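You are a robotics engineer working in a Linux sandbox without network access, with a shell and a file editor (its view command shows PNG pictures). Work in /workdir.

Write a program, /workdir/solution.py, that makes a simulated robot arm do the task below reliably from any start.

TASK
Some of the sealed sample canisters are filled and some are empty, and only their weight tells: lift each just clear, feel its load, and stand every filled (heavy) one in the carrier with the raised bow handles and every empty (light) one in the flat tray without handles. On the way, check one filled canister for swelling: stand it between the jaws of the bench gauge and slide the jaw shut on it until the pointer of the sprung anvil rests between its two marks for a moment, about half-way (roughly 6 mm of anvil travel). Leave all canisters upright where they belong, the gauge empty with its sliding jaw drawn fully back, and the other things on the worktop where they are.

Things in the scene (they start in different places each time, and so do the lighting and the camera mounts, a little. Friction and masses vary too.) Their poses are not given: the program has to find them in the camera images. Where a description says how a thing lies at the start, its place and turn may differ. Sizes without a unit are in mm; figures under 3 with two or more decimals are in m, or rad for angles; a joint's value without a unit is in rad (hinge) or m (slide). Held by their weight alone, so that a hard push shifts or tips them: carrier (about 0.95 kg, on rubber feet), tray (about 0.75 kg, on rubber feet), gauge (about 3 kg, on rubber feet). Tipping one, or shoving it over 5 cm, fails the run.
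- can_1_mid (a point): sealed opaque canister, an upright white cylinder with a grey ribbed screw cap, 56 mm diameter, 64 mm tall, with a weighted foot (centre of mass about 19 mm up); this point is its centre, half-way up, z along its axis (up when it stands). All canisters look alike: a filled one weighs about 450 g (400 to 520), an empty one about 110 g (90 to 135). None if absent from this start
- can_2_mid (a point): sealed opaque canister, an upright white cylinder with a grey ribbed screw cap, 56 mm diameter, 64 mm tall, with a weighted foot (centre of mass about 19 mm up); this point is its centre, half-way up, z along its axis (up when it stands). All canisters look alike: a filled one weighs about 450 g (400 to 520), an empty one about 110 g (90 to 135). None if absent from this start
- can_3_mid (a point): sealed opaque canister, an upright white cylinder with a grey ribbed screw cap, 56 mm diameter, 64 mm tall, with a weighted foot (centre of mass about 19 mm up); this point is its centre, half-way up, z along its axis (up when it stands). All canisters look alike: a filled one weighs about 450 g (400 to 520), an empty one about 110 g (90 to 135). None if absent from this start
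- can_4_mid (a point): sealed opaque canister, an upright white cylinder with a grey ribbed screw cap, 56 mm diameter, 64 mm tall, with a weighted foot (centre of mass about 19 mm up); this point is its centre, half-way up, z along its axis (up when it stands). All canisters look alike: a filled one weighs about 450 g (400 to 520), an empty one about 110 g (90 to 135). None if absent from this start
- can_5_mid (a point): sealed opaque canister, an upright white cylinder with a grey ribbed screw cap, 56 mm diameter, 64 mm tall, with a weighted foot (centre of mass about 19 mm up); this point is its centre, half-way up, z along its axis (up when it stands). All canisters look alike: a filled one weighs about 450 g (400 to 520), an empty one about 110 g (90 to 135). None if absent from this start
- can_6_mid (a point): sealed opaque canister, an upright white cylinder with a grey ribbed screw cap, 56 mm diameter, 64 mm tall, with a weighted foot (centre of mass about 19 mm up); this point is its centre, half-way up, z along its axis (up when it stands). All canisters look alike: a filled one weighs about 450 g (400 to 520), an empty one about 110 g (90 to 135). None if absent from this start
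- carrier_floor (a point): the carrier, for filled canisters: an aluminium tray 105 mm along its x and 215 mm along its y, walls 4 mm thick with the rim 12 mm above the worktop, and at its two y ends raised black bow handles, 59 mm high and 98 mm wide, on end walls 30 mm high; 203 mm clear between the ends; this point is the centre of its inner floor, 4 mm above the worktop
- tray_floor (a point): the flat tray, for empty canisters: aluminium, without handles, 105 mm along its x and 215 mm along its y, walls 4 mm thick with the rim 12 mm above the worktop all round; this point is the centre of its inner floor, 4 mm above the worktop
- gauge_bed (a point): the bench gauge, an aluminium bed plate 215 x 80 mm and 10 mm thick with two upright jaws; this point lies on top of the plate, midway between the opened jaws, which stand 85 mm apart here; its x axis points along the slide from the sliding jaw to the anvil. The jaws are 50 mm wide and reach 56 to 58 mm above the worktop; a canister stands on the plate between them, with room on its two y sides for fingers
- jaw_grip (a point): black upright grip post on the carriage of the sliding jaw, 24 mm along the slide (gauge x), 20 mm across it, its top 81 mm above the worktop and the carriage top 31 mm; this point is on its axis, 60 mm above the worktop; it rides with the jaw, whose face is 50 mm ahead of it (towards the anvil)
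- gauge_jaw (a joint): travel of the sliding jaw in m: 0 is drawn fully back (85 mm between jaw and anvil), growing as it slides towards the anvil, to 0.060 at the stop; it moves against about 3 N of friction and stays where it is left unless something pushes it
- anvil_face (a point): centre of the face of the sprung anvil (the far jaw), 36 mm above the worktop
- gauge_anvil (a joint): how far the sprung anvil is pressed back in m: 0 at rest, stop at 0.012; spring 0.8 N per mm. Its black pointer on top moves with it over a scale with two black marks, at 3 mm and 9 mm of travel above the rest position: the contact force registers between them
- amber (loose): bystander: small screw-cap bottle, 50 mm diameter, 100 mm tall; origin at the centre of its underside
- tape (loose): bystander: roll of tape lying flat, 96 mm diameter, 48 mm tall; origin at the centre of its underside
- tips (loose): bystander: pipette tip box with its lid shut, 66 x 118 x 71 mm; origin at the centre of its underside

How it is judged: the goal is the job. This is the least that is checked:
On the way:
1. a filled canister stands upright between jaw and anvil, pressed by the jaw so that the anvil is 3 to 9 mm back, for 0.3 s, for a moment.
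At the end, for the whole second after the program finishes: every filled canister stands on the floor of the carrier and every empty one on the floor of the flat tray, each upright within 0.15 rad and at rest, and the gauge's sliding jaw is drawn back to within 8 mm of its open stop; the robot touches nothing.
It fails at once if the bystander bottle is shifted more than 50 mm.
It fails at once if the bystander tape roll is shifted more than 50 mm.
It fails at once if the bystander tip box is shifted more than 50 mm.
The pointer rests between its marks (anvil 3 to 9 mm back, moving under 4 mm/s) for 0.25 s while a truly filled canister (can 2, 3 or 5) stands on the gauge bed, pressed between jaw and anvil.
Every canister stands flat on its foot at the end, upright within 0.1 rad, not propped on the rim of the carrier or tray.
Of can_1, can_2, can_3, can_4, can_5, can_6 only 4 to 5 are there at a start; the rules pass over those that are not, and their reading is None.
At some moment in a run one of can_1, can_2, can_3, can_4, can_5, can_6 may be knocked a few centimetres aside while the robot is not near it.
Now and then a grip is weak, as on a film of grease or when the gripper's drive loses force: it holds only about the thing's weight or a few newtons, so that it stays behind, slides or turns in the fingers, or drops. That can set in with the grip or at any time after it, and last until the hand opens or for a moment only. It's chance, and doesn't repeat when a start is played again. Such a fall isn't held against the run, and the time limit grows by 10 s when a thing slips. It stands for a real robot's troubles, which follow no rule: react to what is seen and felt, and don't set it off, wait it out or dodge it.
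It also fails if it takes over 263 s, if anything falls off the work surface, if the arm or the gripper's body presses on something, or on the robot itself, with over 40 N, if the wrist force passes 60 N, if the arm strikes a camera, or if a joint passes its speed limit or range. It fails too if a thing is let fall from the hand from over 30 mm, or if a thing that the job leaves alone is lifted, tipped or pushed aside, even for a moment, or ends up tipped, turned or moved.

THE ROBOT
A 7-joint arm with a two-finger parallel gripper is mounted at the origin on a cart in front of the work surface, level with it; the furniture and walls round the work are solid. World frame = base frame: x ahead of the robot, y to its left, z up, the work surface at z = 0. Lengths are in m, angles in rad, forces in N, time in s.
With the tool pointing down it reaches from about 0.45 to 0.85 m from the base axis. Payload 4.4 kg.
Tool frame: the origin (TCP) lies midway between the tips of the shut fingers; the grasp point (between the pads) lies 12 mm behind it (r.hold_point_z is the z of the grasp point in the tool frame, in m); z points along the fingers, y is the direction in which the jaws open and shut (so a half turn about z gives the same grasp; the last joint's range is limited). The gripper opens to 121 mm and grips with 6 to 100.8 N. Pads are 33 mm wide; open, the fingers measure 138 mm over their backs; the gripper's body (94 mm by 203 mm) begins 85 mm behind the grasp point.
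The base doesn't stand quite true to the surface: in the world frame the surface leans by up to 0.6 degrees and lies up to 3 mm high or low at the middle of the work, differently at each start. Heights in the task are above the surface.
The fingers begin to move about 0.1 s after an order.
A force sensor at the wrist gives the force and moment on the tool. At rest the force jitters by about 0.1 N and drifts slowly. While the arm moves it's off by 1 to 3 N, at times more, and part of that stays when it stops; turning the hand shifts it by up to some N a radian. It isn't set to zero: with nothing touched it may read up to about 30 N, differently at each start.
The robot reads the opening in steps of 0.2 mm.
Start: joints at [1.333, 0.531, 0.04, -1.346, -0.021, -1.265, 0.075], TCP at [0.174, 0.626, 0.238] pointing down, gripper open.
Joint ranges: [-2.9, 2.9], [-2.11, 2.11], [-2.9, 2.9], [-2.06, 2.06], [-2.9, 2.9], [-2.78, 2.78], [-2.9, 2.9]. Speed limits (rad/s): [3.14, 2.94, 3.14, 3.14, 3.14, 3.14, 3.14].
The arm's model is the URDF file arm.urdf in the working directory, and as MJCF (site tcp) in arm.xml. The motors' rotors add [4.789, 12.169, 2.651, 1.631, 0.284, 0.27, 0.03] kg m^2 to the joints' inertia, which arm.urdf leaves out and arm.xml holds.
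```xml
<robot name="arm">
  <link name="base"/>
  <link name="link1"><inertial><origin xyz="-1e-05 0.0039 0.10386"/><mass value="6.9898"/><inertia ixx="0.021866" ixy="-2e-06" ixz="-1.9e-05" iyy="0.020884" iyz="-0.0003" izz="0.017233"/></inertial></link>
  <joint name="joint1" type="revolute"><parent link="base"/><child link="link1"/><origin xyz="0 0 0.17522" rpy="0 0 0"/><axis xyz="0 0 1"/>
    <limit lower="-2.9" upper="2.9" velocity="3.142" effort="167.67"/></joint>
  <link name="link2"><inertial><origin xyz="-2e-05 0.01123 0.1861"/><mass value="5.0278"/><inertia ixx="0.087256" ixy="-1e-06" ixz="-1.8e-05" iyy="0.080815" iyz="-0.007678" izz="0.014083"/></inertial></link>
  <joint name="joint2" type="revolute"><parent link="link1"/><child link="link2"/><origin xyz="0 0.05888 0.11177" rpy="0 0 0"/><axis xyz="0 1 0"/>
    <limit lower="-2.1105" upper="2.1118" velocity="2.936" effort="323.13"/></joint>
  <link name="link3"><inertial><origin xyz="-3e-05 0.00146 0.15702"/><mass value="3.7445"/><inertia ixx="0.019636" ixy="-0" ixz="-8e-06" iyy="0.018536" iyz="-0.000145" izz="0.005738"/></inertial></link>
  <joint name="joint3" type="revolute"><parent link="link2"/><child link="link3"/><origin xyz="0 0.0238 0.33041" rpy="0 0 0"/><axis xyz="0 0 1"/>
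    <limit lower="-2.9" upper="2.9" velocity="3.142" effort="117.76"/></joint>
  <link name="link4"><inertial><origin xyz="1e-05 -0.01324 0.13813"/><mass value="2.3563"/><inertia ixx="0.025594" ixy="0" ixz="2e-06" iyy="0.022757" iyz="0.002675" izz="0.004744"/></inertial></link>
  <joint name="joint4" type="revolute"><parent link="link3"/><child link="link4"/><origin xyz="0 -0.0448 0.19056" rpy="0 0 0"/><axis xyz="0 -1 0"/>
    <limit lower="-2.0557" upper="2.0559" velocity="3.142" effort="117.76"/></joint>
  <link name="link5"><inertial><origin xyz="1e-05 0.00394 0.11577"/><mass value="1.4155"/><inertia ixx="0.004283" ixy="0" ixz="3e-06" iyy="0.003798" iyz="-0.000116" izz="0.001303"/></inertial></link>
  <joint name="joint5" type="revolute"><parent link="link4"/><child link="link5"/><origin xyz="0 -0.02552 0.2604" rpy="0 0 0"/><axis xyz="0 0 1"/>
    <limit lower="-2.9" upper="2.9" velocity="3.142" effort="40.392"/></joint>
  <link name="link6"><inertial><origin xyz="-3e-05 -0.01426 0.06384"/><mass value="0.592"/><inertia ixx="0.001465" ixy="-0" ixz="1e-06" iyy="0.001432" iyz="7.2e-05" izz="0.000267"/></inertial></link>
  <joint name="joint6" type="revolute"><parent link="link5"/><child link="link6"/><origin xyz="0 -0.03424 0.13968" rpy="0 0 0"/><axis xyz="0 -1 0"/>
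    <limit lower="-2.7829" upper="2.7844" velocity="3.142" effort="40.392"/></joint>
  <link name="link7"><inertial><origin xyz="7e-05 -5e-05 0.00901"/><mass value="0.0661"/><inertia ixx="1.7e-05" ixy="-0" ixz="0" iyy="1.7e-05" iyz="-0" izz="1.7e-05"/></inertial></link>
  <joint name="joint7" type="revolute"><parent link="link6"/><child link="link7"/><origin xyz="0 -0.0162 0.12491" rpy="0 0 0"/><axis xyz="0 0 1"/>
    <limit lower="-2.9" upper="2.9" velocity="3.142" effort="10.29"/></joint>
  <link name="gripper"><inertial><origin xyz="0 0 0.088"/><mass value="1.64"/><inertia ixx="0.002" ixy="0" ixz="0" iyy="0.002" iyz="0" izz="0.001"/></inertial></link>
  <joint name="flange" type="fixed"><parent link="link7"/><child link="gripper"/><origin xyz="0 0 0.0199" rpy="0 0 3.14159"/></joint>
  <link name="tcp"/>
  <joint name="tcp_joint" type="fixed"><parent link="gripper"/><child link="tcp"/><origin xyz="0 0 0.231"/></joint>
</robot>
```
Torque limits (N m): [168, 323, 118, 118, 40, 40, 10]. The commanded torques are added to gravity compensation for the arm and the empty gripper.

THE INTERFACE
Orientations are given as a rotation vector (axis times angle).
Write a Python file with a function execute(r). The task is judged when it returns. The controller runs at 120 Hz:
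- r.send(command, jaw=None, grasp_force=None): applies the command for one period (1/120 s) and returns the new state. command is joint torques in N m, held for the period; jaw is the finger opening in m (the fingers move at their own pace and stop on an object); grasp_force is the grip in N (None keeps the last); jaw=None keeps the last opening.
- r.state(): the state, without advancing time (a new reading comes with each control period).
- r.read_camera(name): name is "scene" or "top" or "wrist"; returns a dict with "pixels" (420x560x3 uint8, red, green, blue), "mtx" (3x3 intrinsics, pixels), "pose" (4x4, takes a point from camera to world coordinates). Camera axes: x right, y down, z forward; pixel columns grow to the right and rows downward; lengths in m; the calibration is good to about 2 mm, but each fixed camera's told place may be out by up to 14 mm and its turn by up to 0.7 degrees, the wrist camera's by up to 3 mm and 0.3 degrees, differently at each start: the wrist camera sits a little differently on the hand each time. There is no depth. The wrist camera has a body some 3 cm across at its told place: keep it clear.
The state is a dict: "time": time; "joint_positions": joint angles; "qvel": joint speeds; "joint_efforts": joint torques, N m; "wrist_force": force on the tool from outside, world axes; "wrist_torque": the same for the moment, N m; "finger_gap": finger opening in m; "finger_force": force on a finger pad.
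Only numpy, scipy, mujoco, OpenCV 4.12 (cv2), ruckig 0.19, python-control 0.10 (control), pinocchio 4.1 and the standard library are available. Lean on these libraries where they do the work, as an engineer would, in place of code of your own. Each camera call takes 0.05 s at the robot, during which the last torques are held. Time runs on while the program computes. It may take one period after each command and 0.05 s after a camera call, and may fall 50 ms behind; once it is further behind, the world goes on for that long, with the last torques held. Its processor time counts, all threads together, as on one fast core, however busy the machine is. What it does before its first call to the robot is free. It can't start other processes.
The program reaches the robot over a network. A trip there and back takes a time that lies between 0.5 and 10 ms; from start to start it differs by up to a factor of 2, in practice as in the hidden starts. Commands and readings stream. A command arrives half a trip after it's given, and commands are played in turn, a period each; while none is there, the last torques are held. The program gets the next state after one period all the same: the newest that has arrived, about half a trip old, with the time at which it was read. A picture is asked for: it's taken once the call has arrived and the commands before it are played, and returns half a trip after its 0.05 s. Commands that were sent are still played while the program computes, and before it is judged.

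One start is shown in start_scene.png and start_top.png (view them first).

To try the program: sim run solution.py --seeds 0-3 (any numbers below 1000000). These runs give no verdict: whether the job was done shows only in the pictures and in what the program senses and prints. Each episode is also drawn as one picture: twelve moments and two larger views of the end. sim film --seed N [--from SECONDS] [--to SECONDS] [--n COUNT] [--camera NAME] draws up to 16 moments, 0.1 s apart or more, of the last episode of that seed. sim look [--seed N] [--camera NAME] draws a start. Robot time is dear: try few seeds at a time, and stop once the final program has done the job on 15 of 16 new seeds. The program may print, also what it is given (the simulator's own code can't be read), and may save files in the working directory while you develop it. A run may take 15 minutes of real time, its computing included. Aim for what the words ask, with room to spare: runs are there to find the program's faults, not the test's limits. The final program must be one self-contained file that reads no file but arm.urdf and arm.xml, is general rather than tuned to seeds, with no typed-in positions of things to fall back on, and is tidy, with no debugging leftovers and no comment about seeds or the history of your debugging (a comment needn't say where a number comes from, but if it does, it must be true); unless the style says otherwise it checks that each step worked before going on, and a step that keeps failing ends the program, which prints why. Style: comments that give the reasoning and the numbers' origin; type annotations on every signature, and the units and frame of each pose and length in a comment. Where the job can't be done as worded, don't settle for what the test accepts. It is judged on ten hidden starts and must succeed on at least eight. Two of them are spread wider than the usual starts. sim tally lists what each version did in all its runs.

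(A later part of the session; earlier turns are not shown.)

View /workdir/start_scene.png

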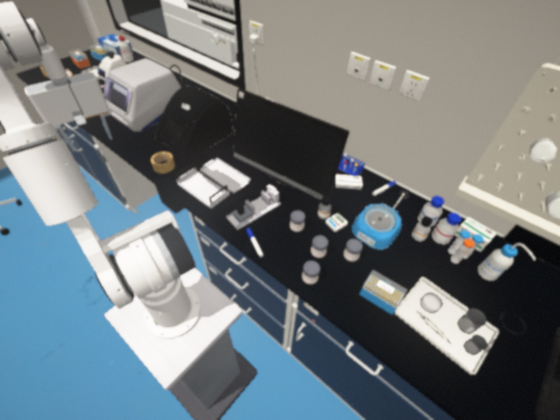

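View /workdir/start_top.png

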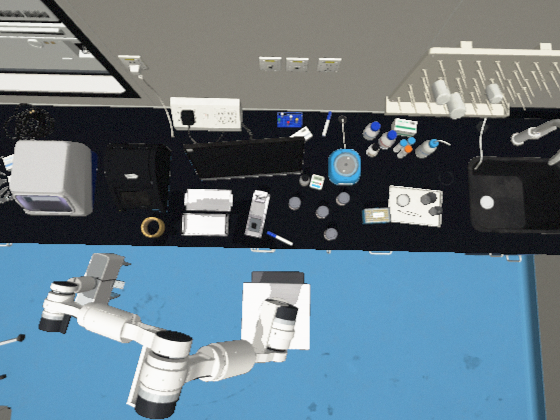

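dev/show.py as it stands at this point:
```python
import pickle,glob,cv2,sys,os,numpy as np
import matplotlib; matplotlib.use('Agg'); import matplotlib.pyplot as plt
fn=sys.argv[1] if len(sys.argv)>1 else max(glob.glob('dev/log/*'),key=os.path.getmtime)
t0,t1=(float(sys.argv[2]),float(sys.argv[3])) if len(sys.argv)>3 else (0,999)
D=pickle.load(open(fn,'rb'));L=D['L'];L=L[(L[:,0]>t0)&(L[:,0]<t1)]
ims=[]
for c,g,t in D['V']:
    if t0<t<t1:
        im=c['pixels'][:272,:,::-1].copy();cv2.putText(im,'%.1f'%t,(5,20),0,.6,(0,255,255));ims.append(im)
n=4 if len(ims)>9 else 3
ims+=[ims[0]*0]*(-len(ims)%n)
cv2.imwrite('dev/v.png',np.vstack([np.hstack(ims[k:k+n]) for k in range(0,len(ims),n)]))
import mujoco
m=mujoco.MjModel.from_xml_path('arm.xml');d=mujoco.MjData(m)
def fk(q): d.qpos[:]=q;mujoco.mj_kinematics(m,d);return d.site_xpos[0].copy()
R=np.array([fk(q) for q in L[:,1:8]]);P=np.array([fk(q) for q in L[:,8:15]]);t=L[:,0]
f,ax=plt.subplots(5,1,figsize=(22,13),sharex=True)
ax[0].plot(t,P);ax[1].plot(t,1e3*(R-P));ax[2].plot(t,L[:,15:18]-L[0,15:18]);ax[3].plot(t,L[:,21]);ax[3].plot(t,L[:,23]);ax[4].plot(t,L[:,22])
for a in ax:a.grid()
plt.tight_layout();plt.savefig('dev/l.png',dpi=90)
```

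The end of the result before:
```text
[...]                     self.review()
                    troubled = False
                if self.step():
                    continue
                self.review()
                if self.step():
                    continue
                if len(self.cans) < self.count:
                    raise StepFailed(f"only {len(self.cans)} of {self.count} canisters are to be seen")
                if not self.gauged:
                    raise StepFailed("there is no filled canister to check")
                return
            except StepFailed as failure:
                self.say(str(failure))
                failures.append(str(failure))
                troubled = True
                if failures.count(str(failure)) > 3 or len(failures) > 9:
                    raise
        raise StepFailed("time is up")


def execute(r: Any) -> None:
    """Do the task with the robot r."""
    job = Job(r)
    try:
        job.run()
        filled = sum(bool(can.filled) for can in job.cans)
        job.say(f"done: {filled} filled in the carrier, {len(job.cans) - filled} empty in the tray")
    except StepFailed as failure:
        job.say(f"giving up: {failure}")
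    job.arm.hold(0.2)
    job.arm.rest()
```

View /workdir/pics/film_39_206.png

```bash
cd /workdir && sed -n 255,385p dev/e_job.py; python dev/show.py dev/log/35164558900.pkl 92 116
```

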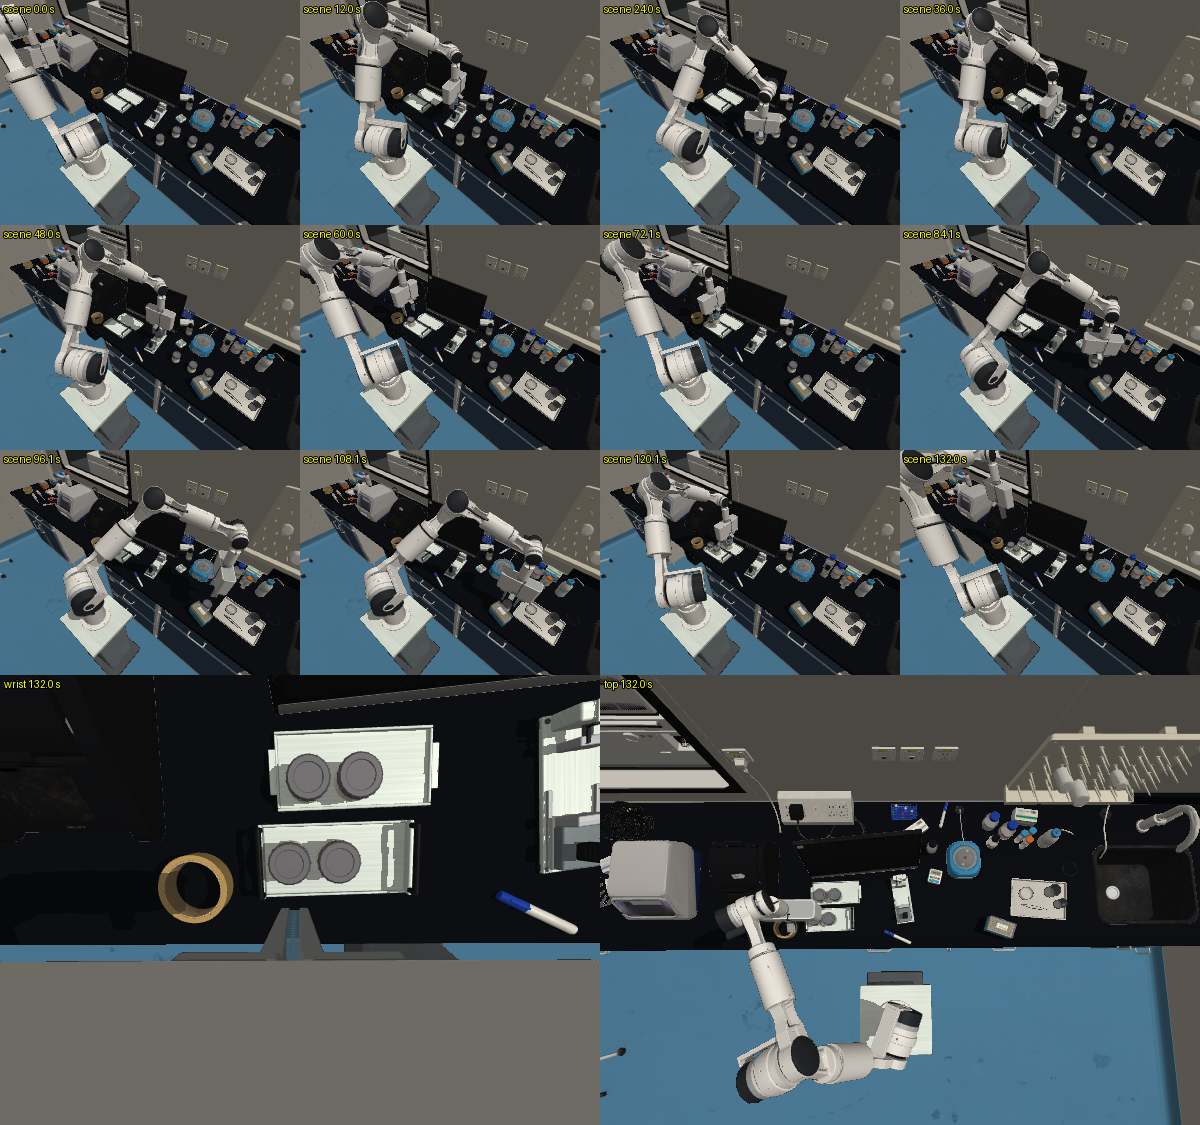

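```text
        """The best yaw (rad) for gripping a lying canister, and the quarter turns from its axis to that
        yaw. Odd turns grip it by its ends, which will do to move it, but not to stand it up."""
        options = [(self.grasp_merit(can, can.axis + turns * np.pi / 2, CAN_HEIGHT if turns % 2 else 2 * CAN_RADIUS)
                    - 0.008 * (turns % 2) - 0.001 * abs(can.axis + turns * np.pi / 2),
                    can.axis + turns * np.pi / 2, turns) for turns in range(-6, 3)]
        for _, yaw, turns in sorted(options, reverse=True):
            if abs(yaw) < 2.4 and self.reachable(*(hand_pose(can.xy, z, yaw) for z in (LYING_GRIP_Z, TRAVEL_Z))):
                return yaw, turns % 4
        raise StepFailed(f"the canister at {np.round(can.xy, 3)} is out of reach")

    def free_slot(self, tray: Fixture) -> Array:
        """A free place (m, bench xy) in a tray. The far end is filled first, so that no canister is
        carried over another; across the tray the place yields to the monitor and to the arm's reach."""
        across = np.linspace(-0.015, 0.015, 16)  # m, leaves 5 mm to the walls
        for along in SLOTS:
            places = tray.to_bench(np.c_[np.full_like(across, along), across])
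            strain = (np.maximum(places[:, 0] + 0.11 - BACK_LINE, 0.0)  # the body reaches 0.11 m to the side
                      + np.maximum(NEAREST - np.linalg.norm(places, axis=1), 0.0) + 0.1 * np.abs(across))
            xy = places[strain.argmin()]
            if all(np.linalg.norm(xy - can.xy) > CAN_RADIUS + can.radius + 0.004 for can in self.cans):
                return xy
        for can in self.cans:  # one that is off its place is in the way, and has to be set down again
            if tray.covers(can.xy) and np.abs(tray.to_local(can.xy)[0] - SLOTS).min() > 0.004:
                can.filled = None
        raise StepFailed("there is no free place in the tray")

    def open_ground(self, pitch: float) -> Optional[Array]:
        """A hand pose at travel height over bare worktop, preferably near, where there is room to set
        a canister down with the hand pitched by pitch (rad). None if there is no such place."""
        places = grid((0.42, -0.5), 0.015, (12, 64), 0.0)[..., :2].reshape(-1, 2)
        good = (self.clearance(places) > 0.045) & (np.linalg.norm(places, axis=1) > NEAREST + 0.02)
        for fixture in (self.carrier, self.tray, self.gauge):
            good &= ~fixture.covers(places, 0.05)
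        places = places[good]
        # What is low enough to hit things: the fingers and, when the hand leans far over, the ground
        # on which the canister rocks upright and the first 0.16 m under the gripper's body.
        low = [(x, y) for x in (-0.02, 0.0, 0.02) for y in (-0.05, 0.05)]
        if abs(pitch) > 0.5:
            low += [(-np.sign(pitch) * x, y) for x in np.linspace(0.06, 0.16, 6) for y in np.linspace(-0.1, 0.1, 11)]
        options = []
        for yaw in np.arange(-2.8, 2.0, 0.2):
            under = places[:, None] + turned(low, yaw)
            room = self.clearance(under).min(axis=1)
            wrist = places - 0.38 * np.sin(pitch) * heading(yaw)  # it is 0.38 m behind the TCP
            merit = (np.minimum(room, 0.035) - 0.003 * abs(yaw - self.arm.pose[3])
                     - 0.03 * np.linalg.norm(places - self.arm.pose[:2], axis=1))
            fits = ((room > 0.008) & (under[..., 0].max(axis=1) < BACK_LINE) & (wrist[:, 0] < BACK_LINE - 0.08)
                    & (wrist[:, 1] < 0.45) & (np.linalg.norm(wrist, axis=1) > NEAREST + 0.02))
            options += [(value, xy, yaw) for value, xy in zip(merit[fits], places[fits])]
        for _, xy, yaw in sorted(options, key=lambda option: -option[0])[:100]:
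            if self.reachable(*(hand_pose(xy, z, yaw, pitch) for z in (GRIP_Z, TRAVEL_Z)),
                              hand_pose(xy, TRAVEL_Z, yaw, self.arm.pose[4])):
                return hand_pose(xy, TRAVEL_Z, yaw, pitch)
        return None

    def reachable(self, *poses: Array) -> bool:
        """Whether the arm can take all these hand poses."""
        return all(self.arm.solve(pose) is not None for pose in poses)

    def either_way(self, xy: Array, z: float, yaw: float) -> float:
        """yaw (rad), or the same grasp half a turn round if the wrist cannot take it between travel
        height and z at xy (m, bench)."""
        for turn in (yaw, yaw - np.pi, yaw + np.pi):
            if self.reachable(hand_pose(xy, z, turn), hand_pose(xy, TRAVEL_Z, turn)):
                return turn
        raise StepFailed(f"the place {np.round(xy, 3)} is out of reach")

    def route(self, goal: Array, yaw: float) -> list[Array]:
        """Hand poses from here to goal (m, bench xy) at travel height. The canister clears everything
        at that height, but one that slips should land on something flat, and not on a bystander."""
        start, pitch = self.arm.pose[:2], self.arm.pose[4]
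        if np.linalg.norm(goal - start) < 0.15:
            return [hand_pose(goal, TRAVEL_Z, yaw, pitch)]
        shares = np.linspace(0, 1, 4)
        aside = np.linspace(-0.1, 0.1, 9)
        nodes = np.array([start + np.outer(shares, goal - start) + np.outer([0, a, b, 0], [1, 0])
                          for a in aside for b in aside])
        paths = CubicSpline(shares, nodes, axis=1, bc_type="natural")(np.linspace(0, 1, 40))
        middles = (paths[:, 1:] + paths[:, :-1]) / 2
        x = middles[..., 0]
        hazard = (np.clip(1 - self.clearance(middles) / 0.06, 0, 1) * 3
                  + np.clip(1 - self.bystander_gap(middles) / 0.07, 0, 1) * 10
                  + np.maximum(0.43 - x, 0) * 100 + np.maximum(x - 0.56, 0) * 200)  # front edge, monitor
        best = nodes[np.sum((1 + hazard) * np.linalg.norm(np.diff(paths, axis=1), axis=2), axis=1).argmin()]
        yaws = self.arm.pose[3] + shares * (yaw - self.arm.pose[3])
        return [hand_pose(xy, TRAVEL_Z, turn, pitch) for xy, turn in zip(best[1:], yaws[1:])]

    # ---- Handling canisters ----

    def dropped(self) -> bool:
        """Whether the fingers have shut past the thickness of a canister."""
        return self.arm.gap < 2 * CAN_RADIUS - 0.008

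    def lower_open_hand(self, z: float, speed: float = 0.05) -> None:
        """Bring the open fingers down to z (m) at speed (m/s), backing off if they meet anything. The
        arm is stiff downwards: every 10 mm/s makes a blow of about 7 N."""
        if self.arm.to_height(z, speed, self.arm.pushed([0, 0, 1], 5.0)):
            self.blocked.append(self.arm.pose)
            self.arm.to_height(TRAVEL_Z)
            raise StepFailed("the fingers met something on the way down")

    def straddle(self, can: Can, width: float, z: float) -> None:
        """From above a canister of that width (m), bring the open fingers down round it to TCP height
        z (m). Where room is short they open less and go slowly."""
        tight = self.finger_room(can, self.arm.pose[3], width) < 0.014
        self.arm.jaw = width + (2 * SNUG if tight else CAN_OPENING - 2 * CAN_RADIUS)
        self.arm.move(hand_pose(can.xy, 0.11, *self.arm.pose[3:]), speed=0.15)  # still above the bottle
        self.lower_open_hand(z, 0.025 if tight else 0.05)

    def take(self, can: Can) -> Optional[bool]:
        """Grip an upright canister, weigh it and raise it to travel height. Returns whether it is
        filled, or None, with the hand empty, if it has moved since it was last seen."""
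        arm = self.arm
        angles = self.grasp_angles(can)
        arm.jaw = CAN_OPENING
        arm.move(hand_pose(can.xy, TRAVEL_Z, *angles))
        before = list(self.cans)
        if can not in self.observe():
            if can in self.cans:
                raise StepFailed("a canister is no longer where it was")
            self.say("the canister has moved")
            return None
        if self.cans != before:  # a neighbour has moved, so the fingers may need another heading
            return None
        z = self.floor(can.xy) + GRIP_Z
        self.straddle(can, 2 * CAN_RADIUS, z)
        weight = self.grip_and_weigh(can, z)
        self.say(f"{'filled' if weight > FILLED_WEIGHT else 'empty'} canister, {weight:.1f} N")
        return weight > FILLED_WEIGHT

    def grip(self, can: Can, width: float) -> None:
```

View /workdir/dev/v.png

View /workdir/dev/l.png

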